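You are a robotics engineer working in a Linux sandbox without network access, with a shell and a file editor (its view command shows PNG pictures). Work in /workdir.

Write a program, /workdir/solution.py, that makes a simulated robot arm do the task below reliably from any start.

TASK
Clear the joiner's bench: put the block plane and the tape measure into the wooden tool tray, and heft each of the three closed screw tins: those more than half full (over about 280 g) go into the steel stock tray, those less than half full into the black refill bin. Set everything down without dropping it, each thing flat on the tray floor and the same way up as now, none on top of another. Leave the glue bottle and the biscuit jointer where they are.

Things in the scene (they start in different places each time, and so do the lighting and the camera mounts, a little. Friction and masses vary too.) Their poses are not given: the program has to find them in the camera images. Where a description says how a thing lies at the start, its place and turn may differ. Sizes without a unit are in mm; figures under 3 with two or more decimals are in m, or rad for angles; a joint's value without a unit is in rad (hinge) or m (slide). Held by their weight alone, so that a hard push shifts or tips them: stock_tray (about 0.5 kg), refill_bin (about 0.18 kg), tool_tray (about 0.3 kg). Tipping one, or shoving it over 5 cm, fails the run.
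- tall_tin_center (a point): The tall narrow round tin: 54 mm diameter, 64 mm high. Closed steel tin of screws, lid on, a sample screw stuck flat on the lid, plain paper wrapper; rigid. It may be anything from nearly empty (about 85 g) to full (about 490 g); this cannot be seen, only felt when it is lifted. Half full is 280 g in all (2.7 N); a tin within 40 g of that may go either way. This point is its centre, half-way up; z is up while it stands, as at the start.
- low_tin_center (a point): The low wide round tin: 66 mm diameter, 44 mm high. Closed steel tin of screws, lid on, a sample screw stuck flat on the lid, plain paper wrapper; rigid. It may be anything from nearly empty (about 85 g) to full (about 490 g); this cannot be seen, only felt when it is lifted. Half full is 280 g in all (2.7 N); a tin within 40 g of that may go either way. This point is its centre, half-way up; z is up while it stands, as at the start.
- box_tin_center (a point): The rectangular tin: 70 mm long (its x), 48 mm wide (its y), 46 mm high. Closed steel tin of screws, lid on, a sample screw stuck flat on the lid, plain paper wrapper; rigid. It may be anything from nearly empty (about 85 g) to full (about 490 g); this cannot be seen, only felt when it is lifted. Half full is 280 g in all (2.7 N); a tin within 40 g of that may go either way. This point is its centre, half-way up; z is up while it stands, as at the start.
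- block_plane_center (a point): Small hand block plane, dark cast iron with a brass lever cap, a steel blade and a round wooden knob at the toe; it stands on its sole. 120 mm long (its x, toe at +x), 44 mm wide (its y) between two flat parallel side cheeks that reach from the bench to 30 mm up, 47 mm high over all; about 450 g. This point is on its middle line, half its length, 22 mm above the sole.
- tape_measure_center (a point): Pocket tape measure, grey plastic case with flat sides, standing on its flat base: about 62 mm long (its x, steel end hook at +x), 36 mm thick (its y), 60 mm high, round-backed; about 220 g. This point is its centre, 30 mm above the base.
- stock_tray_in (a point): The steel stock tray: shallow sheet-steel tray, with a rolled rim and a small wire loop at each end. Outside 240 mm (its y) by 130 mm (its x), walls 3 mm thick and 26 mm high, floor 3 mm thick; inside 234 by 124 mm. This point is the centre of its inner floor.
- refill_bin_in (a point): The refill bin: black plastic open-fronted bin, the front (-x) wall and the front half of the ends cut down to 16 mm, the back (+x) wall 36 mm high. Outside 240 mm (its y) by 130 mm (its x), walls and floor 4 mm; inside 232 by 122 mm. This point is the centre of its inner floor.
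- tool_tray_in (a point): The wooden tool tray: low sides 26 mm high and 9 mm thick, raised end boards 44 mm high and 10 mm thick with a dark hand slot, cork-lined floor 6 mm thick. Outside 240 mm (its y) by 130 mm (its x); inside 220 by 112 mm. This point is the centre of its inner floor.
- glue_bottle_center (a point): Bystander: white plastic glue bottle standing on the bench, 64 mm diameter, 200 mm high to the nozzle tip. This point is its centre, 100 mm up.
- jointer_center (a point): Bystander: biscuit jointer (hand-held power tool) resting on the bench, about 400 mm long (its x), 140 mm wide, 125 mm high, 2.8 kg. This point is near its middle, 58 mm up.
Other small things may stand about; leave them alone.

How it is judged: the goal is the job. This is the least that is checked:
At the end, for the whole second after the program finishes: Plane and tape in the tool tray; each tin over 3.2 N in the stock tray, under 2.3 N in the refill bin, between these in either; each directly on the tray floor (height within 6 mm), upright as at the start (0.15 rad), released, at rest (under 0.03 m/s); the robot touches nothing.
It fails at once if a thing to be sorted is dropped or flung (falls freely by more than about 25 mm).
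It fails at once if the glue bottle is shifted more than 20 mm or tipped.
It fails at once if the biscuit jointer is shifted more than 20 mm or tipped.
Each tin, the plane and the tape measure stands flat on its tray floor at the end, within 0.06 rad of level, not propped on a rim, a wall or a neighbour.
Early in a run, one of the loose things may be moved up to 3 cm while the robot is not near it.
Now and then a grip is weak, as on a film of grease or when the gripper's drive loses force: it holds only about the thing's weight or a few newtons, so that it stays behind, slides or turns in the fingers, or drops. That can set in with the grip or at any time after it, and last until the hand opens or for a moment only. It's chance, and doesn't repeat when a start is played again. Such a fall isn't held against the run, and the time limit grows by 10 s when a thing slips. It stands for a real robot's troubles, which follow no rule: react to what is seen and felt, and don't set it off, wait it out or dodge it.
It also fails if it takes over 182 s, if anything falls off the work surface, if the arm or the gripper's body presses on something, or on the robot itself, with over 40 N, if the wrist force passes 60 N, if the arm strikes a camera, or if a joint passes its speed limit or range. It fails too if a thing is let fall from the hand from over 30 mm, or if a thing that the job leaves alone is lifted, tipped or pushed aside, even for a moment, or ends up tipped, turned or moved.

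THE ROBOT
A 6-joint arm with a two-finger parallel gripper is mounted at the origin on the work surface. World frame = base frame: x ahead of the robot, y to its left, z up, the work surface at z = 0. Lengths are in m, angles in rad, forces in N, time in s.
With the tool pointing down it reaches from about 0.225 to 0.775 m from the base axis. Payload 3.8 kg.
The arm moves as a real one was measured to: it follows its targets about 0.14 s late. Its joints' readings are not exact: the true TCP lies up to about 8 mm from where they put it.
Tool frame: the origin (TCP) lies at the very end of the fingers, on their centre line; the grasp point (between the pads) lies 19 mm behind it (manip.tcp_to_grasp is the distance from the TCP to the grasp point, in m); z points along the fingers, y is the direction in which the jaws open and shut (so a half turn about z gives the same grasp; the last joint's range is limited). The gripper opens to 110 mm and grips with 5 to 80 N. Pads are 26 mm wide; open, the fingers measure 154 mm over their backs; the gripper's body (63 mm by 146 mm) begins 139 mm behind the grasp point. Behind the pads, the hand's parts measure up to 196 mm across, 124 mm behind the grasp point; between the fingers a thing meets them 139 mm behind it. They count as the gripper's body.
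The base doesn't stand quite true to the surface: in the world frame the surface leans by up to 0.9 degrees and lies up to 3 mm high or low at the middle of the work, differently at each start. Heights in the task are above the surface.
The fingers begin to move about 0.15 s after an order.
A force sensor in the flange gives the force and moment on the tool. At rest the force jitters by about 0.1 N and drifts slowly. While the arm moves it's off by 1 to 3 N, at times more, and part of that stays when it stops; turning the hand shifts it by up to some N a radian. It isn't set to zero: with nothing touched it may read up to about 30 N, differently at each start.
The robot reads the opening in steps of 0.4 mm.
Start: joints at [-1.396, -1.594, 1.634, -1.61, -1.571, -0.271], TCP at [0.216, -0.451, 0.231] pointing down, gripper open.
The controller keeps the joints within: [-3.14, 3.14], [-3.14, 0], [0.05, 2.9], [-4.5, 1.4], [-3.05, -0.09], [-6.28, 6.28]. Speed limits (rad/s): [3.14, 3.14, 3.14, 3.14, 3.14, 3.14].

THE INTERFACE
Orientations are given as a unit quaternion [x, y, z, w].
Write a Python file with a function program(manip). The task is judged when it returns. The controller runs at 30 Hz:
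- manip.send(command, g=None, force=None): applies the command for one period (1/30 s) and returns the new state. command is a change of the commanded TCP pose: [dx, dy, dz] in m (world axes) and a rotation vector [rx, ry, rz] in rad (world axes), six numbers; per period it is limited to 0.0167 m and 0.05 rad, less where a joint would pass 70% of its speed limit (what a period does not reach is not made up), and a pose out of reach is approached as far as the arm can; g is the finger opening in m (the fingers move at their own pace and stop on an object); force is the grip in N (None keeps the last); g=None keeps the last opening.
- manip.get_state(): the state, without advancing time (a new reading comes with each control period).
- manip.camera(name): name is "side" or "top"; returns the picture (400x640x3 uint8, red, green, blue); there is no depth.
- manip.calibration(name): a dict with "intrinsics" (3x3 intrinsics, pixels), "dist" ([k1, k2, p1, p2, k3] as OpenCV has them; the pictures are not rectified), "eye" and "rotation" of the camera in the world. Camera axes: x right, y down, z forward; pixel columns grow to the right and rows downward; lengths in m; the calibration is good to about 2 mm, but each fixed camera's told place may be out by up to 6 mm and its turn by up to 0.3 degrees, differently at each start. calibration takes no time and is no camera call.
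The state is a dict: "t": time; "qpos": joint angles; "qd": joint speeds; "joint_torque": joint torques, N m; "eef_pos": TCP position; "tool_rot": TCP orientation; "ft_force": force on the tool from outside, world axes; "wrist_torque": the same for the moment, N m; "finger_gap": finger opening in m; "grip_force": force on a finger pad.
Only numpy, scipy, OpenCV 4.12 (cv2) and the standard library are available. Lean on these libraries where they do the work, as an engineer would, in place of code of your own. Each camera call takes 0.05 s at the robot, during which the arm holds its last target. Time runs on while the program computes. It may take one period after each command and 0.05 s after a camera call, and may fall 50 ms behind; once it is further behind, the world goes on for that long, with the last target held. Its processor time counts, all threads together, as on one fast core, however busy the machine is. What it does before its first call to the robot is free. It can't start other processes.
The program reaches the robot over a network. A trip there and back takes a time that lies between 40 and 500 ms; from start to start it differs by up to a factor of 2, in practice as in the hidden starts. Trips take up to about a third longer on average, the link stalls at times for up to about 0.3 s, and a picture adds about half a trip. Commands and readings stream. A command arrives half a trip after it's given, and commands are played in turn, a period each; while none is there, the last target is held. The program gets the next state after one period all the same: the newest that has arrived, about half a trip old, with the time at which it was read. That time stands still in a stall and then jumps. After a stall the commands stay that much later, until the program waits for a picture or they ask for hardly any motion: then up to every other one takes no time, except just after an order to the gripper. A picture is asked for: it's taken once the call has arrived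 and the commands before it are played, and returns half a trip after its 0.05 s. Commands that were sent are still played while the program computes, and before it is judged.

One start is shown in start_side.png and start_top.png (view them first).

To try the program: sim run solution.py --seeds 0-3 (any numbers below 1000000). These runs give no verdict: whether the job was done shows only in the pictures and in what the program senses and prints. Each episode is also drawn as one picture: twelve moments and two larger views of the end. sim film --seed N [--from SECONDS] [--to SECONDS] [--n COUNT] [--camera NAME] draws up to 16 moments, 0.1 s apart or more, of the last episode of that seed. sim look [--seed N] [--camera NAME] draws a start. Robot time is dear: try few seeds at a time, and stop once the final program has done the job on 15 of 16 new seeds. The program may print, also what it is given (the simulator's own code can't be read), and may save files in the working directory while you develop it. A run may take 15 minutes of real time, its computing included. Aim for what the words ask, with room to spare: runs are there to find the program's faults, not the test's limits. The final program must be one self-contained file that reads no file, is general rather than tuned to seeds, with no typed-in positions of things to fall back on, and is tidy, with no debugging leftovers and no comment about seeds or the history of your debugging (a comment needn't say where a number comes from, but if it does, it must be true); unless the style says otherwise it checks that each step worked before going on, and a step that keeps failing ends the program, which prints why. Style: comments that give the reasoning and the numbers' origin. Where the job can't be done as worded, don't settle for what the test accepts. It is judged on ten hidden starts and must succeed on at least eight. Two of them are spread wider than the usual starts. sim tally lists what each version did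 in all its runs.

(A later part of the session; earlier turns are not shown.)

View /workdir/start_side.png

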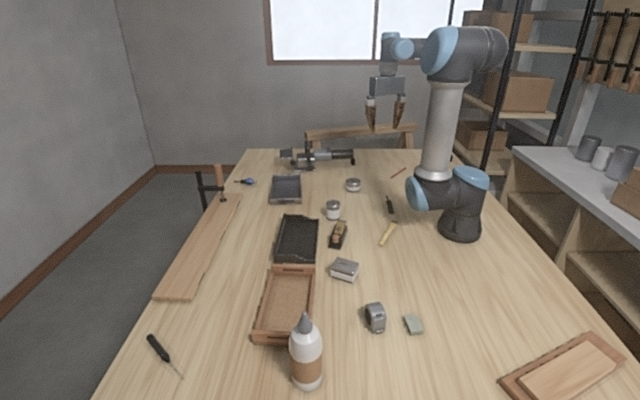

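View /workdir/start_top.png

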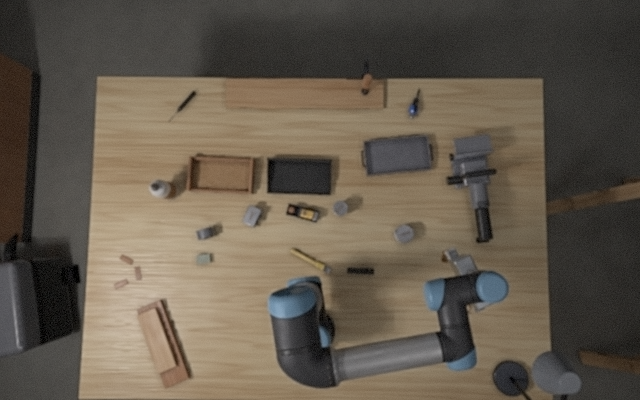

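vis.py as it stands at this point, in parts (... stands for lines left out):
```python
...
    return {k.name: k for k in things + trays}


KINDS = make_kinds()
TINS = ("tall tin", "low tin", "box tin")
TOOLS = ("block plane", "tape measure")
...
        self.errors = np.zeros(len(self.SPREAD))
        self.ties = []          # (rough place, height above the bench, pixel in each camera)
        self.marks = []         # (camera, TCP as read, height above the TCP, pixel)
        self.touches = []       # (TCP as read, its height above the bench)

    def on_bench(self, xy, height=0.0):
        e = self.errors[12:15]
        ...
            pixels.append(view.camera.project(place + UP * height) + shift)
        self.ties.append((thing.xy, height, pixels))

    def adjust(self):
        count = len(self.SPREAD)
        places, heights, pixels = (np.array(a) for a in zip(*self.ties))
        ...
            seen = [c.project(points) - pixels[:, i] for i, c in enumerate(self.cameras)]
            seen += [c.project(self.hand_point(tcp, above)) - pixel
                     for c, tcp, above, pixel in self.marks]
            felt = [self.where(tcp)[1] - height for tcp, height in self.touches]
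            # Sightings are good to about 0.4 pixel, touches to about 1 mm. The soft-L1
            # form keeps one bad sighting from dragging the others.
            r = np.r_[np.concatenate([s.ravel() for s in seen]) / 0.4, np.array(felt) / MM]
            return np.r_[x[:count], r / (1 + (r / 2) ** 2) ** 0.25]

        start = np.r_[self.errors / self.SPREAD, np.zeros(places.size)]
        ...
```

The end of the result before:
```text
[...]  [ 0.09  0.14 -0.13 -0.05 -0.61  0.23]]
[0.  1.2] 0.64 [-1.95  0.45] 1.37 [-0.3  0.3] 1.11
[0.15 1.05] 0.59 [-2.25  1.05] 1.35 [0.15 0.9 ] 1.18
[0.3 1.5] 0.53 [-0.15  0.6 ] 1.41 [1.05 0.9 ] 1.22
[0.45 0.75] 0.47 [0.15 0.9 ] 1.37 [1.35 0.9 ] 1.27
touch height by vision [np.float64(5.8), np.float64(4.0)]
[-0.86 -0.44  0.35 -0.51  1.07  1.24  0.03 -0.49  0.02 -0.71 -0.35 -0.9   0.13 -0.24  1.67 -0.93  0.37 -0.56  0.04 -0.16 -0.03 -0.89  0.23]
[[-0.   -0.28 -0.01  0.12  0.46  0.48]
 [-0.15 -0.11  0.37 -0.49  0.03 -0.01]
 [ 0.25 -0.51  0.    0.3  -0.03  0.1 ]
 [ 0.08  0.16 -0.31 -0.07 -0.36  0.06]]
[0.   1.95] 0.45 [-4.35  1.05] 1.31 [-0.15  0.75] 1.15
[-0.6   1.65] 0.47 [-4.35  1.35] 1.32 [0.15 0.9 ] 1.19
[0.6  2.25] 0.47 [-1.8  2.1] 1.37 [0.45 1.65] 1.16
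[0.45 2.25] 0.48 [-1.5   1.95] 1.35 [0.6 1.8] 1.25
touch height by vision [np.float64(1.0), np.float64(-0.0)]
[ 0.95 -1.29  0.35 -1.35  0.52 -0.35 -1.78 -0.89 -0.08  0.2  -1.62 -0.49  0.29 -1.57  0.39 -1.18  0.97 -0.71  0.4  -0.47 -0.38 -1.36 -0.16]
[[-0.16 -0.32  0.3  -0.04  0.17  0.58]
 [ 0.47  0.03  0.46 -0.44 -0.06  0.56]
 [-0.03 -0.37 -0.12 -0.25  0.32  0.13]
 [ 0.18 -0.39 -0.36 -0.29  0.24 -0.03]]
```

```bash
cd /workdir; cat > head.py <<'E'
"""Clear the joiner's bench: plane and tape into the tool tray, screw tins sorted by weight.

1. Find everything by fitting edge models to the pictures of both cameras.
2. Show the hand to the cameras. Their told poses and the arm's readings can disagree by
   20 mm between them, which is more than a tray with three tins in it has to spare.
3. For each thing: look again, grasp it where the fingers have most room, heft it, carry it
   around its neighbours and lower it until the tray floor is felt.
4. Every look checks the things already put away. Whatever slipped, or is not where it
   belongs, is searched for and taken again.

Lengths are in m unless marked MM. The hand always points down; its `yaw` is the direction
in which the jaws move.
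"""
E
python3 - <<'E'
s=open('/workdir/vis.py').read()
s=s.replace('''        self.touches = []       # (TCP as read, its height above the bench)
''','')
s=s.replace('''            felt = [self.where(tcp)[1] - height for tcp, height in self.touches]
            # Sightings are good to about 0.4 pixel, touches to about 1 mm. The soft-L1
            # form keeps one bad sighting from dragging the others.
            r = np.r_[np.concatenate([s.ravel() for s in seen]) / 0.4, np.array(felt) / MM]
''','''            # Sightings are good to about 0.4 pixel. Large misfits are weighted down so
            # that one bad sighting cannot drag the others.
            r = np.concatenate([s.ravel() for s in seen]) / 0.4
''')
s=s.replace('''    def adjust(self):''','''    def mark(self, view, model, tone, tcp, yaw, above, least):
        """Note where one camera sees a part of the hand; False if it fits under `least`."""
        shift, score = locate(view, model, tone, tcp, turn(yaw), 10)
        if score >= least:
            pixel = view.camera.project(tcp + UP * above) + shift
            self.marks.append((view.camera, tcp, above, pixel))
        return score >= least

    def adjust(self):''')
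s=s.replace('''KINDS = make_kinds()''','''def make_landmarks():
    """Parts of the hand that the cameras see well, measured from the pictures; z above the TCP.

    They are the wrist's blue cap (x away from the base) and the broad faces of the gripper's
    body and white finger mounts (x along the jaws, opened to SHOW_GAP).
    """
    skirt = circle(38, 355, x=-2.5)
    skirt[:, 2] -= 0.42 * (skirt[:, 0] + 2.5)
    cap = Model([np.vstack([skirt, circle(36, 384, x=-0.5), circle(31, 388, x=-0.5)])])
    finger = SHOW_GAP / 2 / MM
    faces = [(np.array([(x0, y, z0), (x1, y, z0), (x1, y, z1), (x0, y, z1)], float),
              np.array([0, np.sign(y), 0]))
             for side in (-1, 1)
             for x0, x1, y, z0, z1 in ((-72, 72, 25 * side, 155, 227),
                                       (finger + 11, finger + 43, 15 * side, 114, 141),
                                       (-finger - 11, -finger - 43, 15 * side, 114, 141))]
    return cap, Model([], faces, step=5)


SHOW_GAP = 50 * MM
WRIST_CAP, HAND_FACES = make_landmarks()
KINDS = make_kinds()''')
open('/workdir/vis.py','w').write(s)
E
cat > rest.py <<'E'


# --------------------------------------------------------------------------------------
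# The arm
# --------------------------------------------------------------------------------------

PERIOD = 1 / 30
# Link sizes of a UR5e; they reproduce the start pose that the task gives.
UPPER_ARM, WRIST_SIDE, WRIST_AHEAD = 0.425, 0.1333, 0.0997


def arm_plane(xy):
    """Base joint angle, and reach in the arm's plane, that put the hand above xy."""
    radius = np.linalg.norm(xy, axis=-1)
    angle = np.arctan2(xy[..., 1], xy[..., 0]) - np.arcsin(WRIST_SIDE / radius)
    return angle, np.sqrt(radius ** 2 - WRIST_SIDE ** 2)


def arm_mask(camera, tcp):
    """The pixels of the top picture that the arm may cover."""
    angle, reach = arm_plane(tcp[:2])
    wrist, z = reach - WRIST_AHEAD, tcp[2]
    chain = np.array([(reach, WRIST_SIDE, z), (reach, WRIST_SIDE, z + 0.38),
                      (wrist, WRIST_SIDE, z + 0.34), (wrist, -0.04, z + 0.34),
                      (0, 0, 0.6), (0, 0.17, 0.6), (0, 0.17, 0.16), (0, 0, 0)]) @ turn(angle).T
    pixels = np.round(camera.project(chain)).astype(np.int32)
    scale = camera.matrix[0, 0] / (camera.eye[2] - z - 0.3)        # pixels per metre up there
    mask = cv2.polylines(np.zeros((400, 640), np.float32), [pixels], False, 1, int(0.13 * scale))
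    hand = np.round(camera.project(tcp + 0.17 * UP)).astype(int)
    return cv2.circle(mask, hand.tolist(), int(0.1 * scale), 1, -1)


class Arm:
    """Moves in the arm's own coordinates; a pose is (x, y, z, yaw)."""

    def __init__(self, manip):
        self.manip = manip
        self.state = manip.get_state()
        jaws = Rotation.from_quat(self.state["tool_rot"]).as_matrix()[:, 1]
        self.pose = np.r_[self.tcp, np.arctan2(jaws[1], jaws[0])]       # as commanded

    @property
    def tcp(self):
        return np.array(self.state["eef_pos"])

    @property
    def gap(self):
        return self.state["finger_gap"]

    def step(self, pose=None, g=None, force=None):
        """One period; True if it brought a new reading (none comes while the link stalls)."""
        d = np.zeros(4) if pose is None else pose - self.pose
        before = self.state["t"]
        self.state = self.manip.send([d[0], d[1], d[2], 0.0, 0.0, d[3]], g, force)
        self.pose = self.pose + d
        return self.state["t"] > before

    def readings(self, count):
        states = []
        while len(states) < count:
            if self.step():
                states.append(self.state)
        return states

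    def nearest_yaw(self, yaw):
        """The same jaw direction with the least turning, within the last joint's range."""
        options = yaw % np.pi + np.pi * np.arange(-2, 2)
        options = options[np.abs(options) < 4.0]
        return options[np.argmin(np.abs(options - self.pose[3]))]

    def follow(self, poses, speed, stop=None):
        """Pass through the poses and come to rest. False if `stop` cut the move short."""
        path = np.vstack([self.pose, poses])
        d = np.diff(path, axis=0)
        # Hand and base each turn at 1 rad/s at most, so that their sum at the last joint
        # stays under the 2.2 rad/s at which the controller starts to cut commands.
        times = np.max([np.linalg.norm(d[:, :3], axis=1) / speed, np.abs(d[:, 3]),
                        np.abs(np.diff(arm_plane(path[:, :2])[0]))], 0)
        times = np.r_[0, np.cumsum(times + 1e-6)]
        ticks = np.arange(-6, times[-1] / PERIOD + 8) * PERIOD
        track = np.array([np.interp(ticks, times, column) for column in path.T]).T
        # A 0.4 s window rounds the corners and keeps accelerations near 1 m/s^2.
        window = np.hanning(15)[1:-1]
        for pose in ndimage.convolve1d(track, window / window.sum(), axis=0, mode="nearest"):
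            self.step(pose)
            if stop and stop():
                return False
        self.settle()
        return True

    def settle(self):
        """Wait until the readings show the arm at its target."""
        for _ in range(75):
            if self.step() and np.linalg.norm(self.tcp - self.pose[:3]) < 0.4 * MM:
                return
        # A command was cut at a limit, so take the arm's word for where it is.
        self.pose[:3] = self.tcp

    def vertical(self, z, speed=0.12, stop=None):
        return self.follow([np.r_[self.pose[:2], z, self.pose[3]]], speed, stop)

    def feel_down(self, z, speed, lead, limit):
        """Descend to z. True if something pushes back with `limit` newtons before that.

        Contact is stiff (14 N/mm, measured on the bench) and the news comes late, so the
        command never runs more than `lead` ahead of the last reading.
        """
        zero = np.mean([s["ft_force"][2] for s in self.readings(3)])
        for _ in range(450):
            next_z = max(self.pose[2] - speed * PERIOD, self.tcp[2] - lead, z)
            self.step(np.r_[self.pose[:2], min(next_z, self.pose[2]), self.pose[3]])
            if self.state["ft_force"][2] - zero > limit:
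                self.step(np.r_[self.pose[:2], self.tcp[2], self.pose[3]])
                # Motion alone upsets the sensor by a few newtons; a contact is still there
                # once the arm has stopped.
                if np.mean([s["ft_force"][2] for s in self.readings(12)[-4:]]) - zero > limit / 2:
                    return True
            elif self.tcp[2] < z + 0.4 * MM:
                return False
        raise Failure("the arm does not follow a slow descent")

    def grip(self, opening, force):
        """Move the fingers and wait until they arrive or stand still on something."""
        start, gaps = self.gap, []
        self.step(g=opening, force=force)
        for _ in range(90):
            gaps.append(self.readings(1)[0]["finger_gap"])
            stopped = len(gaps) >= 5 and np.ptp(gaps[-5:]) < 0.5 * MM
            if abs(self.gap - opening) < MM or (stopped and abs(self.gap - start) > 2 * MM):
                return

    def load(self):
        """Two readings, in N, of the downward load at the hand, each with an unknown zero.

        The first is from the shoulder and elbow torques over their lever arms, the second
        from the wrist sensor. Differences taken at one and the same pose are weights.
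        """
        states = self.readings(22)[6:]
        reach = arm_plane(self.tcp[:2])[1]
        levers = np.array([reach, reach - UPPER_ARM * np.cos(self.state["qpos"][1])])
        torques = np.mean([s["joint_torque"][1:3] for s in states], 0)
        return -np.array([torques @ levers / (levers @ levers),
                          np.mean([s["ft_force"][2] for s in states])])


# --------------------------------------------------------------------------------------
# Room for the hand. Obstacles are points (x, y, height of the top above the bench).
# --------------------------------------------------------------------------------------

def hand_half_sizes(above, gap):
    """Half sizes of the hand, across and along the jaws, up to a height above its tips.

    The fingers are wedges: 22 mm thick at the top of the pads and 43 mm further up by the
    task's figures, and nearly pointed at the tip in the pictures.
    """
    across = np.interp(above, [0.08, 0.11, 0.14, 0.15], [0.013, 0.016, 0.016, 0.032])
    along = gap / 2 + np.interp(above, [0, 0.038, 0.09], [0.005, 0.022, 0.043])
    return across, np.maximum(along, 0.073 * (above > 0.14))


def hand_clearance(obstacles, xy, yaw, height, gap):
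    """Least distance to the obstacles for a hand that comes straight down at each xy."""
    obstacles = obstacles[(obstacles[:, 2] > height - 5 * MM)
                          & (np.linalg.norm(obstacles[:, :2] - xy.mean(0), axis=1) < 0.25)]
    across, along = hand_half_sizes(obstacles[:, 2] - height + 2 * MM, gap)
    frame = turn(yaw)[:2, :2]
    (ox, oy), (hx, hy) = (obstacles[:, :2] @ frame).T, (xy @ frame).T[..., None]
    return box_distance(np.abs(ox - hx) - along, np.abs(oy - hy) - across).min(1, initial=1.0)


def outline(thing):
    """A thing as obstacle points."""
    kind = thing.kind
    if kind.name == "glue bottle":
        points = lathe((32, 135), (22, 160), (12, 180), (5, 200)) * MM
    elif kind.period == 0:
        points = circle(kind.half[0], kind.height)
    else:
        sizes = [kind.half] + ([kind.inner] if kind.inner else [])
        xy = np.vstack([np.linspace(a, b, int(np.linalg.norm(b - a) / (8 * MM)), endpoint=False)
                        for size in sizes for corners in [rectangle(*size, 0)[:, :2]]
                        for a, b in zip(corners, np.roll(corners, 1, 0))])
        heights = np.full(len(xy), kind.height)
        if kind.name == "refill bin":
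            heights = np.interp(xy[:, 0], [-0.035, 0.0], [0.016, 0.036])
        elif kind.name == "tool tray":
            heights[np.abs(xy[:, 1]) < kind.inner[1] - MM] = 0.026
        points = at_height(xy, heights)
    return at_height(thing.world(points[:, :2]), points[:, 2] + thing.lift)


def wall_clearance(tray, kind, xy, yaw):
    """From the footprint of a thing at each xy to the nearest wall; negative if not inside."""
    extent = np.array(kind.half)
    if kind.period:
        extent = np.abs(turn(yaw - tray.yaw)[:2, :2]) @ extent
    return (tray.kind.inner - extent - np.abs(tray.local(xy))).min(-1)


@dataclass
class HandPose:
    xy: np.ndarray
    yaw: float
    height: float               # of the fingertips above the bench
    gap: float
    room: float                 # least clearance


def plan_grasp(thing, obstacles):
    """Across the thing's width, as deep and as wide open as its neighbours allow."""
    kind = thing.kind
    yaws = [thing.yaw + np.pi / 2] if kind.period else np.radians(np.arange(0, 180, 10))
    # At least 9 mm up, for the error in height, and with 16 mm or more of the side between
    # the pads; the plane's cheeks end 30 mm up.
    heights = (9, 14) if kind.name == "block plane" else (12, 20, 28)
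    options = []
    for yaw in yaws:
        for height in np.array(heights) * MM:
            for play in np.array([5, 7, 10, 13, 16]) * MM:
                gap = 2 * (kind.half[1] + play)
                room = min(play, hand_clearance(obstacles, thing.xy[None], yaw,
                                                thing.lift + height, gap)[0])
                # Jaws along x come first: that is how things go into the trays.
                merit = room - 0.2 * height - MM * abs(np.sin(yaw))
                options.append((merit, HandPose(thing.xy, yaw, thing.lift + height, gap, room)))
    return max(options, key=lambda o: o[0])[1]


def plan_release(kind, depth, tray, neighbours, obstacles, more_to_come):
    """The place in the tray with most room, or one towards an end if others may follow.

    Three tins take up 190 of the 232 mm, so each of the four gaps can be a good 10 mm.
    """
    places = tray.world(grid(span(0.042, 3 * MM), span(0.096, 3 * MM)).reshape(-1, 2))
    enough = (11 if more_to_come else 25) * MM
    gap, height = 2 * (kind.half[1] + 4 * MM), tray.kind.floor + depth
    options = []
    for yaw in tray.yaw + np.radians((0, 90) if kind.period else (0, 30, 60, 90, 120, 150)):
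        shape = Thing(kind, np.zeros(2), yaw - np.pi / 2)
        room = wall_clearance(tray, kind, places, shape.yaw)
        for other in neighbours:
            room = np.minimum(room, shape.distance(outline(other)[:, :2] - places[:, None]).min(1))
            room[other.distance(places) < 0] = -1
        xy, room = places[room > 0], room[room > 0]
        if len(xy):
            room = np.minimum(room, hand_clearance(obstacles, xy, yaw, height, gap))
            # How far its inner edge stays from the middle of the tray.
            aside = wall_clearance(tray, kind, tray.xy, shape.yaw) * 0 + np.abs(tray.local(xy)[:, 1]) \
                - (kind.half[0] if abs(np.cos(yaw - tray.yaw)) > 0.7 else kind.half[1])
            merit = np.minimum(room, enough) + 0.02 * room + 0.1 * more_to_come * aside
            i = merit.argmax()
            options.append((merit[i], HandPose(xy[i], yaw, height, gap, room[i])))
    return max(options, key=lambda o: o[0])[1] if options else None


def passing_heights(obstacles, route, gap, load=None):
    """For each point of a route, the fingertip height at which a turning hand passes all.

    A load is allowed to have slid right down to the fingertips and still not touch.
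    """
    distance = np.linalg.norm(obstacles[:, :2] - route[:, None], axis=2) - 15 * MM
    above = np.linspace(0, 0.16, 33)
    radius = np.hypot(*hand_half_sizes(above, gap)) + 1e-6 * above
    # How far up the hand an obstacle at this distance would meet it.
    meets = np.interp(distance, radius, above, right=1.0)
    needed = obstacles[:, 2] - meets + 20 * MM
    if load:
        reach = np.hypot(*load.half) if load.period else load.half[0]
        needed = np.where(distance < reach, obstacles[:, 2] + load.height - 5 * MM, needed)
    return needed.max(1, initial=0.0)


def plan_carry(obstacles, start, end, load):
    """A low curve that spends little of its length over anything.

    A thing that drops onto flat bench stays upright; one that hits a rim or a tin may not.
    """
    obstacles = obstacles[::2]
    t = np.linspace(0, 1, 25)[:, None]
    along = (end - start) * [0, 1]
    options = []
    for out in (0.0, -0.08, -0.16, 0.08):
        for back in (0.0, -0.1, -0.2, -0.3):
            for square in (0.0, 0.3):
                first, second = start + [out, 0] + 0.2 * along, end + [back, 0] - square * along
                route = ((1 - t) ** 3 * start + 3 * t * (1 - t) * ((1 - t) * first + t * second)
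                         + t ** 3 * end)
                if np.linalg.norm(route, axis=1).min() < min(0.27, np.linalg.norm(start) - MM):
                    continue
                lengths = np.linalg.norm(np.diff(route, axis=0), axis=1)
                heights = passing_heights(obstacles, route, 2 * load.half[1], load)
                over = heights[1:] > load.height + 5 * MM
                options.append((lengths @ (1 + 3 * over) + 6 * heights.max(), route))
    return min(options, key=lambda o: o[0])[1] if options else np.linspace(start, end, 25)


# --------------------------------------------------------------------------------------
# The job
# --------------------------------------------------------------------------------------

HALF_FULL = 2.75        # N: 280 g, and the middle of the band that may go either way
LEAST_TIN = 0.4         # N: half an empty tin; anything lighter is no load at all
CARRY_GRIP = 30.0       # N: several times what 490 g needs
LANDING_GRIP = 12.0     # N: still holds, but lets a thing slide before the wrist is overloaded
ATTEMPTS = 4            # for any one thing


class Slip(Exception):
    """This attempt at a thing has gone wrong; look again and retry."""


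class Job:
    def __init__(self, manip):
        self.manip = manip
        self.arm = Arm(manip)
        self.rig = Rig([manip.calibration(name) for name in CAMERAS])
        self.trays, self.things = {}, {}
        self.clutter = np.zeros(BENCH.shape[:2])        # heights of all that has no model
        self.home = {name: "tool tray" for name in TOOLS}       # tins join once hefted
        self.felt_down = set()                          # set down as expected, by feel
        self.lost = {}                                  # name: where it left the hand

    def say(self, text):
        print(f"{self.arm.state['t']:6.1f} s  {text}")

    # ---- seeing ----

    def views(self):
        return [View(camera, self.manip.camera(name))
                for name, camera in zip(CAMERAS, self.rig.cameras)]

    def survey(self):
        """Find everything, and bring the two cameras into agreement on it."""
        rig = self.rig
        for _ in range(ATTEMPTS):
            views = self.views()
            rig.ties.clear()
            free = 1 - arm_mask(views[0].camera, self.arm.tcp)
            self.trays = find_trays(rig, views[0], free)
            for tray in self.trays.values():
                rig.tie(views, tray)
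                free *= 1 - silhouette(views[0].camera, tray)
            rig.adjust()
            self.things = find_things(rig, views, free)
            found = {**self.trays, **self.things}
            # True sightings score 0.65 or more (the bottle, with its brown label, 0.45).
            missing = [name for name in KINDS if name not in found
                       or found[name].score < (0.3 if name == "glue bottle" else 0.55)]
            if not missing:
                for thing in self.things.values():
                    rig.tie(views, thing)
                rig.adjust()
                self.map_clutter(views)
                return
            # Perhaps the arm is in the way: draw it in, where it hides least.
            self.arm.follow([np.r_[0.25, self.arm.pose[1] / 2, 0.25, np.pi / 2]], 0.25)
        raise Failure("cannot find: " + ", ".join(missing))

    def map_clutter(self, views):
        """Heights of the jointer and the odds and ends: whatever is not wood in both views."""
        top, side = views
        masks = [((v.maps["grey"] > 0.45) | (v.maps["dark"] > 0.9) | (v.maps["red"] > 0.85))
                 .astype(np.float32) for v in views]
        hidden = arm_mask(top.camera, self.arm.tcp)
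        for thing in (*self.trays.values(), *self.things.values()):
            masks[0] *= 1 - silhouette(top.camera, thing, 4)
        masks[0] = cv2.morphologyEx(masks[0] * (1 - hidden), cv2.MORPH_OPEN, np.ones((2, 2)))
        masks[1] = cv2.dilate(masks[1], np.ones((3, 3)))
        heights = 0.015 * (top.plan(masks[0], 0.0) > 0.5)
        for z in np.arange(0.025, 0.126, 0.02):         # the jointer is 125 mm high
            heights[(top.plan(masks[0], z) > 0.5) & (side.plan(masks[1], z) > 0.5)] = z + 0.01
        unseen = top.plan(hidden, 0.06) > 0
        self.clutter = np.where(unseen, np.maximum(self.clutter, heights), heights)

    def obstacles(self, but=None):
        cells = self.clutter > ndimage.minimum_filter(self.clutter, 3)
        cells[1::2, 1::2] = cells[::2, 1::2] = cells[1::2, ::2] = False
        cells |= (self.clutter > 0) & ~ndimage.binary_erosion(self.clutter > 0)
        known = [t for name, t in {**self.trays, **self.things}.items() if name != but]
        return np.vstack([at_height(BENCH[cells], self.clutter[cells])]
                         + [outline(t) for t in known])

    def calibrate(self):
        """Show the hand to both cameras at three places spread over the work."""
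        spots = np.array([t.xy for name, t in {**self.trays, **self.things}.items()
                          if name != "glue bottle"])
        (near, right), (far, left) = np.percentile(spots, [15, 85], axis=0)
        self.arm.step(g=SHOW_GAP, force=CARRY_GRIP)
        seen = 0
        for xy in ((near, right), (far, (left + right) / 2), (near, left)):
            self.travel(np.array(xy), 0.09, 0.0)
            top, side = self.views()
            tcp, base = self.arm.tcp, self.arm.state["qpos"][0]
            # In clear view the cap scores over 1 and the faces over 0.4.
            seen += self.rig.mark(top, WRIST_CAP, "blue", tcp, base, 0.38, 0.8)
            self.rig.mark(side, WRIST_CAP, "blue", tcp, base, 0.38, 0.7)
            self.rig.mark(side, HAND_FACES, "grey", tcp, self.arm.pose[3], 0.16, 0.35)
        if seen < 2:
            raise Failure("the top camera does not show the wrist where the arm reports it")
        self.rig.adjust()

    def tray_under(self, xy):
        return next((t for t in self.trays.values() if t.distance(xy) < 0), None)

    def refind(self, views, thing, reach, yaw_reach=np.pi):
        """Fit a thing near its last pose, on the bench or in a tray, clear of the others."""
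        others = [t for t in self.things.values() if t.kind is not thing.kind]

        def allowed(xy):
            return np.min([t.distance(xy) for t in others], 0) > 0.6 * thing.kind.half[1]

        found = fit(self.rig, views, thing, reach, yaw_reach, allowed)
        tray = self.tray_under(found.xy)
        return replace(found, lift=tray.kind.floor if tray else 0.0)

    def look(self):
        """Draw the arm out of the way and bring every pose up to date."""
        top = self.rig.cameras[0]
        watched = np.vstack([outline(t) for t in self.things.values()])
        pixels = top.project(watched)[None]
        parks = [np.array([0.25, y]) for y in span(0.3, 0.075)]
        self.travel(min(parks, key=lambda xy: np.linalg.norm(xy - self.arm.pose[:2])
                        + 20 * sample(arm_mask(top, at_height(xy, 0.1)), pixels).mean()),
                    0.1, np.pi / 2)
        views = self.views()
        # Between looks something may have been nudged by up to 30 mm.
        for name, tray in self.trays.items():
            self.trays[name] = fit(self.rig, views, tray, 35 * MM, 0.06)
        for name, thing in self.things.items():
            if name in self.lost:
                found = self.refind(views, replace(thing, xy=self.lost.pop(name)), 0.1)
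            elif name in self.felt_down:
                found = self.refind(views, thing, 7 * MM, 0.15)
            else:
                found = self.refind(views, thing, 40 * MM)
            self.things[name] = found
        self.map_clutter(views)

    def put_away(self, name):
        """Is it standing in the tray where it belongs?"""
        thing = self.things[name]
        if name not in self.home:
            return False
        room = wall_clearance(self.trays[self.home[name]], thing.kind, thing.xy, thing.yaw)
        return room > -3 * MM if name in self.felt_down else room > 2 * MM

    # ---- moving ----

    def pose(self, xy, height, yaw):
        return np.r_[self.rig.target(xy, height), yaw]

    def travel(self, xy, height, yaw):
        """With an empty hand: up over everything on the way, across, and down."""
        start, now = self.rig.where(self.arm.pose[:3])
        route = np.linspace(start, xy, 20)
        needed = passing_heights(self.obstacles(), route, 0.11)
        over = max(height, needed.max())
        yaws = np.linspace(self.arm.pose[3], self.arm.nearest_yaw(yaw), len(route))
        heights = np.linspace(max(now, over), over, len(route))
        poses = [self.pose(*p) for p in zip(route, heights, yaws)]
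        self.arm.follow(poses + [self.pose(xy, height, yaws[-1])], 0.3)

    def dropped(self, kind):
        """The fingers close further only if the thing has left them."""
        return self.arm.gap < 2 * kind.half[1] - 8 * MM

    def pick(self, thing, grasp):
        """Grasp a thing and lift it clear of the bench; returns its weight."""
        arm, kind = self.arm, thing.kind
        top = thing.lift + kind.height
        arm.step(g=grasp.gap, force=CARRY_GRIP)
        # From this height the fingertips are above its top, so whatever still hangs in them
        # later cannot be resting on the bench.
        self.travel(thing.xy, top + 10 * MM, grasp.yaw)
        hover = arm.pose[2]
        empty = arm.load()
        # If the thing is not where it was seen, a fingertip lands on its top: pass that slowly.
        if (arm.feel_down(hover - 15 * MM, 0.015, 2.5 * MM, 5.0)
                or arm.feel_down(self.rig.target(thing.xy, grasp.height)[2], 0.04, 10 * MM, 6.0)):
            raise Slip("a finger met something on the way down")
        arm.grip(0.0, CARRY_GRIP)
        width = arm.gap
        if abs(width - 2 * kind.half[1]) > 4 * MM:
            raise Slip(f"the fingers closed to {width / MM:.0f} mm, which is not its width")
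        if not arm.vertical(hover, 0.08, lambda: self.dropped(kind)):
            raise Slip("it stayed behind")
        by_joints, by_wrist = arm.load() - empty
        if self.dropped(kind):
            raise Slip("it slid out while being hefted")
        self.say(f"{kind.name}: {width / MM:.1f} mm wide, {by_joints:.2f} N by the joints, "
                 f"{by_wrist:.2f} N by the wrist")
        return by_joints

    def place(self, thing, depth):
        """Carry the held thing, gripped `depth` above its base, to its tray and set it down."""
        arm, kind, name = self.arm, thing.kind, thing.kind.name
        tray = self.trays[self.home[name]]
        others = [t for t in self.things.values() if t.kind is not kind]
        group = TINS if name in TINS else TOOLS
        more = any(n != name and not self.put_away(n)
                   and self.home.get(n, tray.kind.name) == tray.kind.name for n in group)
        obstacles = self.obstacles(but=name)
        spot = plan_release(kind, depth, tray, [t for t in others if tray.distance(t.xy) < 0.03],
                            obstacles, more)
        if spot is None or spot.room < MM:
            self.set_down(thing, thing.xy, thing.lift + depth, 2 * kind.half[1] + 10 * MM)
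            raise Failure(f"no room for the {name} in the {tray.kind.name}")
        start, now = self.rig.where(arm.pose[:3])
        route = plan_carry(obstacles, start, spot.xy, kind)
        needed = np.maximum(passing_heights(obstacles, route, 2 * kind.half[1], kind), now)
        # Rise ahead of an obstacle and stay up until well past it, at a gentle slope.
        apart = np.linalg.norm(route - route[:, None], axis=2)
        heights = (needed - 0.5 * np.maximum(apart - 0.02, 0)).max(1)
        yaws = np.linspace(arm.pose[3], arm.nearest_yaw(spot.yaw), len(route))
        # At 0.2 m/s a dropped thing has a third of the energy it would take to tip it over.
        if not arm.follow([self.pose(*p) for p in zip(route, heights, yaws)], 0.2,
                          lambda: self.dropped(kind)):
            raise Slip("it dropped on the way")
        self.things[name] = replace(thing, xy=spot.xy, yaw=thing.yaw + yaws[-1] - yaws[0]
                                    + self.twist, lift=tray.kind.floor)
        early = self.set_down(thing, spot.xy, spot.height, spot.gap)
        self.say(f"{name}: in the {tray.kind.name} with {spot.room / MM:.0f} mm to spare, "
                 f"floor met {early / MM:+.1f} mm from where expected")
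        if abs(early) < 5 * MM:
            self.felt_down.add(name)

    def set_down(self, thing, xy, height, gap):
        """Lower until the floor is felt, then let go; returns how much early it was met."""
        arm, expected = self.arm, self.rig.target(xy, height)[2]
        arm.step(g=0.0, force=LANDING_GRIP)
        # A weak grip may never push back; 6 mm past the expected floor it is down anyway.
        if not arm.feel_down(expected + 5 * MM, 0.04, 10 * MM, 6.0):
            arm.feel_down(expected - 6 * MM, 0.01, 2.2 * MM, 6.0)
        if self.dropped(thing.kind):
            raise Slip("it slid out while being lowered")
        early = arm.tcp[2] - expected
        arm.grip(gap, LANDING_GRIP)
        arm.vertical(expected + thing.kind.height + 5 * MM)
        return early

    def recover(self, name):
        """Let go and get clear, without knocking whatever is now under the fingers."""
        arm, kind = self.arm, KINDS[name]
        self.lost[name] = self.rig.where(arm.tcp)[0]
        arm.settle()
        if not self.dropped(kind):
            arm.grip(min(arm.gap + 10 * MM, 0.11), LANDING_GRIP)
        arm.vertical(max(arm.pose[2], self.rig.target(self.lost[name], kind.height + 0.03)[2]))

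    def run(self):
        self.survey()
        self.calibrate()
        tries = dict.fromkeys(TINS + TOOLS, 0)
        while True:
            self.look()
            todo = [name for name in tries if not self.put_away(name)]
            if not todo:
                self.say("the bench is clear")
                return
            grasps = {n: plan_grasp(self.things[n], self.obstacles(but=n)) for n in todo}
            # Hemmed-in things wait until their neighbours have gone; otherwise the one
            # furthest out goes first, which clears the way to the trays for the rest.
            name = max(todo, key=lambda n: min(grasps[n].room, 12 * MM) - 0.005 * tries[n]
                       + 0.01 * self.things[n].xy[0])
            thing, grasp = self.things[name], grasps[name]
            if tries[name] == ATTEMPTS:
                raise Failure(f"the {name} is not put away after {ATTEMPTS} attempts")
            tries[name] += 1
            self.felt_down.discard(name)
            self.say(f"{name}: taking it with {grasp.room / MM:.0f} mm to spare")
            try:
                weight = self.pick(thing, grasp)
                self.twist = 0.0
                if name in TINS:
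                    self.home[name] = "stock tray" if weight > HALF_FULL else "refill bin"
                self.place(thing, grasp.height - thing.lift)
            except Slip as slip:
                self.say(f"{name}: {slip}")
                self.recover(name)


def program(manip):
    try:
        Job(manip).run()
    except Failure as failure:
        print("Stopped:", failure)
E
cat > dev.py <<'E'


# ---- development hooks ----
import pickle, time
_program = program
class Spy:
    def __init__(s, m): s.m = m; s.log = []; s.pics = []; s.ev = []
    def __getattr__(s, k): return getattr(s.m, k)
    def send(s, c, g=None, f=None):
        st = s.m.send(c, g, f); s.log.append((c, g, f, st)); return st
    def camera(s, n):
        p = s.m.camera(n); s.pics.append((n, len(s.log), p)); return p
_look = Job.look
def look(self):
    old = dict(self.things); oldt = dict(self.trays); _look(self)
    print('         look:', ' | '.join(f"{n.split()[0]} {t.score:.2f} d={np.round((t.xy-old[n].xy)*1e3).astype(int)}" for n, t in self.things.items()), [int(np.linalg.norm(t.xy-oldt[n].xy)*1e3) for n, t in self.trays.items()])
    self.manip.ev.append((len(self.manip.pics), self.rig.errors.copy(), {n: (t.xy, t.yaw, t.lift, t.score) for n, t in {**self.things, **self.trays}.items()}, self.clutter.astype(np.float32)))
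Job.look = look
def program(m):
    s = Spy(m); cal = {c: m.calibration(c) for c in CAMERAS}
    try: _program(s)
    finally:
        k = int(cal['top']['eye'][0]*1e6); print('key', k)
        pickle.dump((cal, s.log, s.pics, s.ev), open(f'data/run_{k}.pkl', 'wb'))
E
cat > mk.sh <<'E'
cat head.py vis.py rest.py > solution.py; cat solution.py dev.py > devsol.py
E
sh mk.sh; sim run devsol.py --seeds 0
```

```text
seed 0: ran (161.96 s, 2.41 s of it while the program computed)
  peaks (forces smoothed over 0.04 s; joint_speed as a share of its limit): {'wrist_N': 19.13, 'joint_speed': 0.46}
  printed:
             look: box 0.94 d=[ 6 13] | tall 0.85 d=[-3  0] | tape 0.95 d=[-1  0] | low 0.80 d=[-3 -2] | glue 0.52 d=[-2  1] | block 1.24 d=[-3  0] [9, 6, 8]
       9.4 s  low tin: taking it with 16 mm to spare
      20.5 s  low tin: 63.7 mm wide, 4.38 N by the joints, 5.19 N by the wrist
      31.8 s  low tin: in the stock tray with 12 mm to spare, floor met +3.6 mm from where expected
             look: box 0.95 d=[0 0] | tall 0.85 d=[0 0] | tape 0.95 d=[0 0] | low 0.44 d=[-1 -8] | glue 0.52 d=[0 0] | block 1.24 d=[0 0] [0, 0, 0]
      36.8 s  block plane: taking it with 16 mm to spare
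      47.8 s  block plane: 42.4 mm wide, 4.64 N by the joints, 5.31 N by the wrist
      58.2 s  block plane: in the tool tray with 11 mm to spare, floor met +0.3 mm from where expected
             look: box 0.95 d=[0 0] | tall 0.86 d=[0 0] | tape 0.95 d=[0 0] | low 0.45 d=[0 0] | glue 0.52 d=[0 0] | block 1.19 d=[-2  2] [0, 0, 0]
      60.9 s  tape measure: taking it with 16 mm to spare
      70.9 s  tape measure: 34.8 mm wide, 1.82 N by the joints, 2.58 N by the wrist
      83.4 s  tape measure: in the tool tray with 11 mm to spare, floor met +1.5 mm from where expected
             look: box 0.94 d=[0 0] | tall 0.85 d=[0 0] | tape 1.00 d=[-2  4] | low 0.45 d=[0 0] | glue 0.52 d=[0 0] | block 0.89 d=[0 2] [0, 0, 0]
      85.7 s  tall tin: taking it with 16 mm to spare
      95.2 s  tall tin: 51.8 mm wide, 2.39 N by the joints, 2.60 N by the wrist
     102.9 s  tall tin: in the refill bin with 11 mm to spare, floor met -5.6 mm from where expected
             look: box 0.94 d=[0 0] | tall 0.79 d=[-3 -1] | tape 1.00 d=[0 0] | low 0.44 d=[0 0] | glue 0.52 d=[0 0] | block 0.89 d=[0 0] [0, 0, 0]
     105.2 s  box tin: taking it with 16 mm to spare
     114.5 s  box tin: 46.7 mm wide, 1.74 N by the joints, 2.03 N by the wrist
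     158.1 s  box tin: in the refill bin with 26 mm to spare, floor met -2.1 mm from where expected
             look: box 0.74 d=[0 3] | tall 0.78 d=[0 0] | tape 0.99 d=[0 0] | low 0.44 d=[0 0] | glue 0.52 d=[ 0 -1] | block 0.89 d=[0 0] [0, 0, 0]
     160.1 s  the bench is clear
    key 341849
seed 0 drawn, picture: /workdir/pics/film_31_0.png
1 run
```

View /workdir/pics/film_31_0.png

```bash
cd /workdir; cat > plot.py <<'E'
import pickle,sys,numpy as np,cv2
cal,log,pics,ev=pickle.load(open(f'data/run_{sys.argv[1]}.pkl','rb'))
t0,t1=float(sys.argv[2]),float(sys.argv[3])
S=[l[3] for l in log]; t=np.array([s['t'] for s in S]); cz=np.cumsum([l[0][2] for l in log])+S[0]['eef_pos'][2]
k=(t>=t0)&(t<=t1); G=lambda f:np.array([f(s) for s in S])
tr=[('z mm',[G(lambda s:s['eef_pos'][2])*1e3,cz*1e3]),('xy',[G(lambda s:s['eef_pos'][0]),G(lambda s:s['eef_pos'][1])]),('fz',[G(lambda s:s['ft_force'][2])]),('fxy',[G(lambda s:s['ft_force'][0]),G(lambda s:s['ft_force'][1])]),('tau3',[G(lambda s:s['joint_torque'][2])]),('gap,grip',[G(lambda s:s['finger_gap'])*1e3,G(lambda s:s['grip_force'])])]
W,H=1800,200; im=np.full((H*len(tr),W,3),255,np.uint8)
X=lambda x:(x-t0)/(t1-t0)*(W-70)+60
for i,(n,ys) in enumerate(tr):
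    lo=min(y[k].min() for y in ys); hi=max(y[k].max() for y in ys)+1e-6
    for v in np.linspace(lo,hi,5):
        y=int(i*H+H-12-(v-lo)/(hi-lo)*(H-24)); cv2.line(im,(60,y),(W,y),(225,)*3); cv2.putText(im,f'{v:.2f}',(0,y+4),0,.4,(0,0,0))
    for x in np.arange(np.ceil(t0),t1,max(1,(t1-t0)//20)): cv2.line(im,(int(X(x)),i*H),(int(X(x)),i*H+H),(225,)*3); cv2.putText(im,f'{x:.0f}',(int(X(x)),i*H+H-2),0,.4,(0,0,0))
    for y,c in zip(ys,((200,0,0),(0,0,220))): cv2.polylines(im,[np.c_[X(t[k]),i*H+H-12-(y[k]-lo)/(hi-lo)*(H-24)].astype(np.int32)],False,c)
    cv2.putText(im,n,(70,i*H+22),0,.6,(0,120,0))
cv2.imwrite(sys.argv[4] if len(sys.argv)>4 else 'm.png',im)
E
python3 plot.py 341849 8 38; python3 plot.py 341849 94 162 m2.png
```

View /workdir/m.png

View /workdir/m2.png

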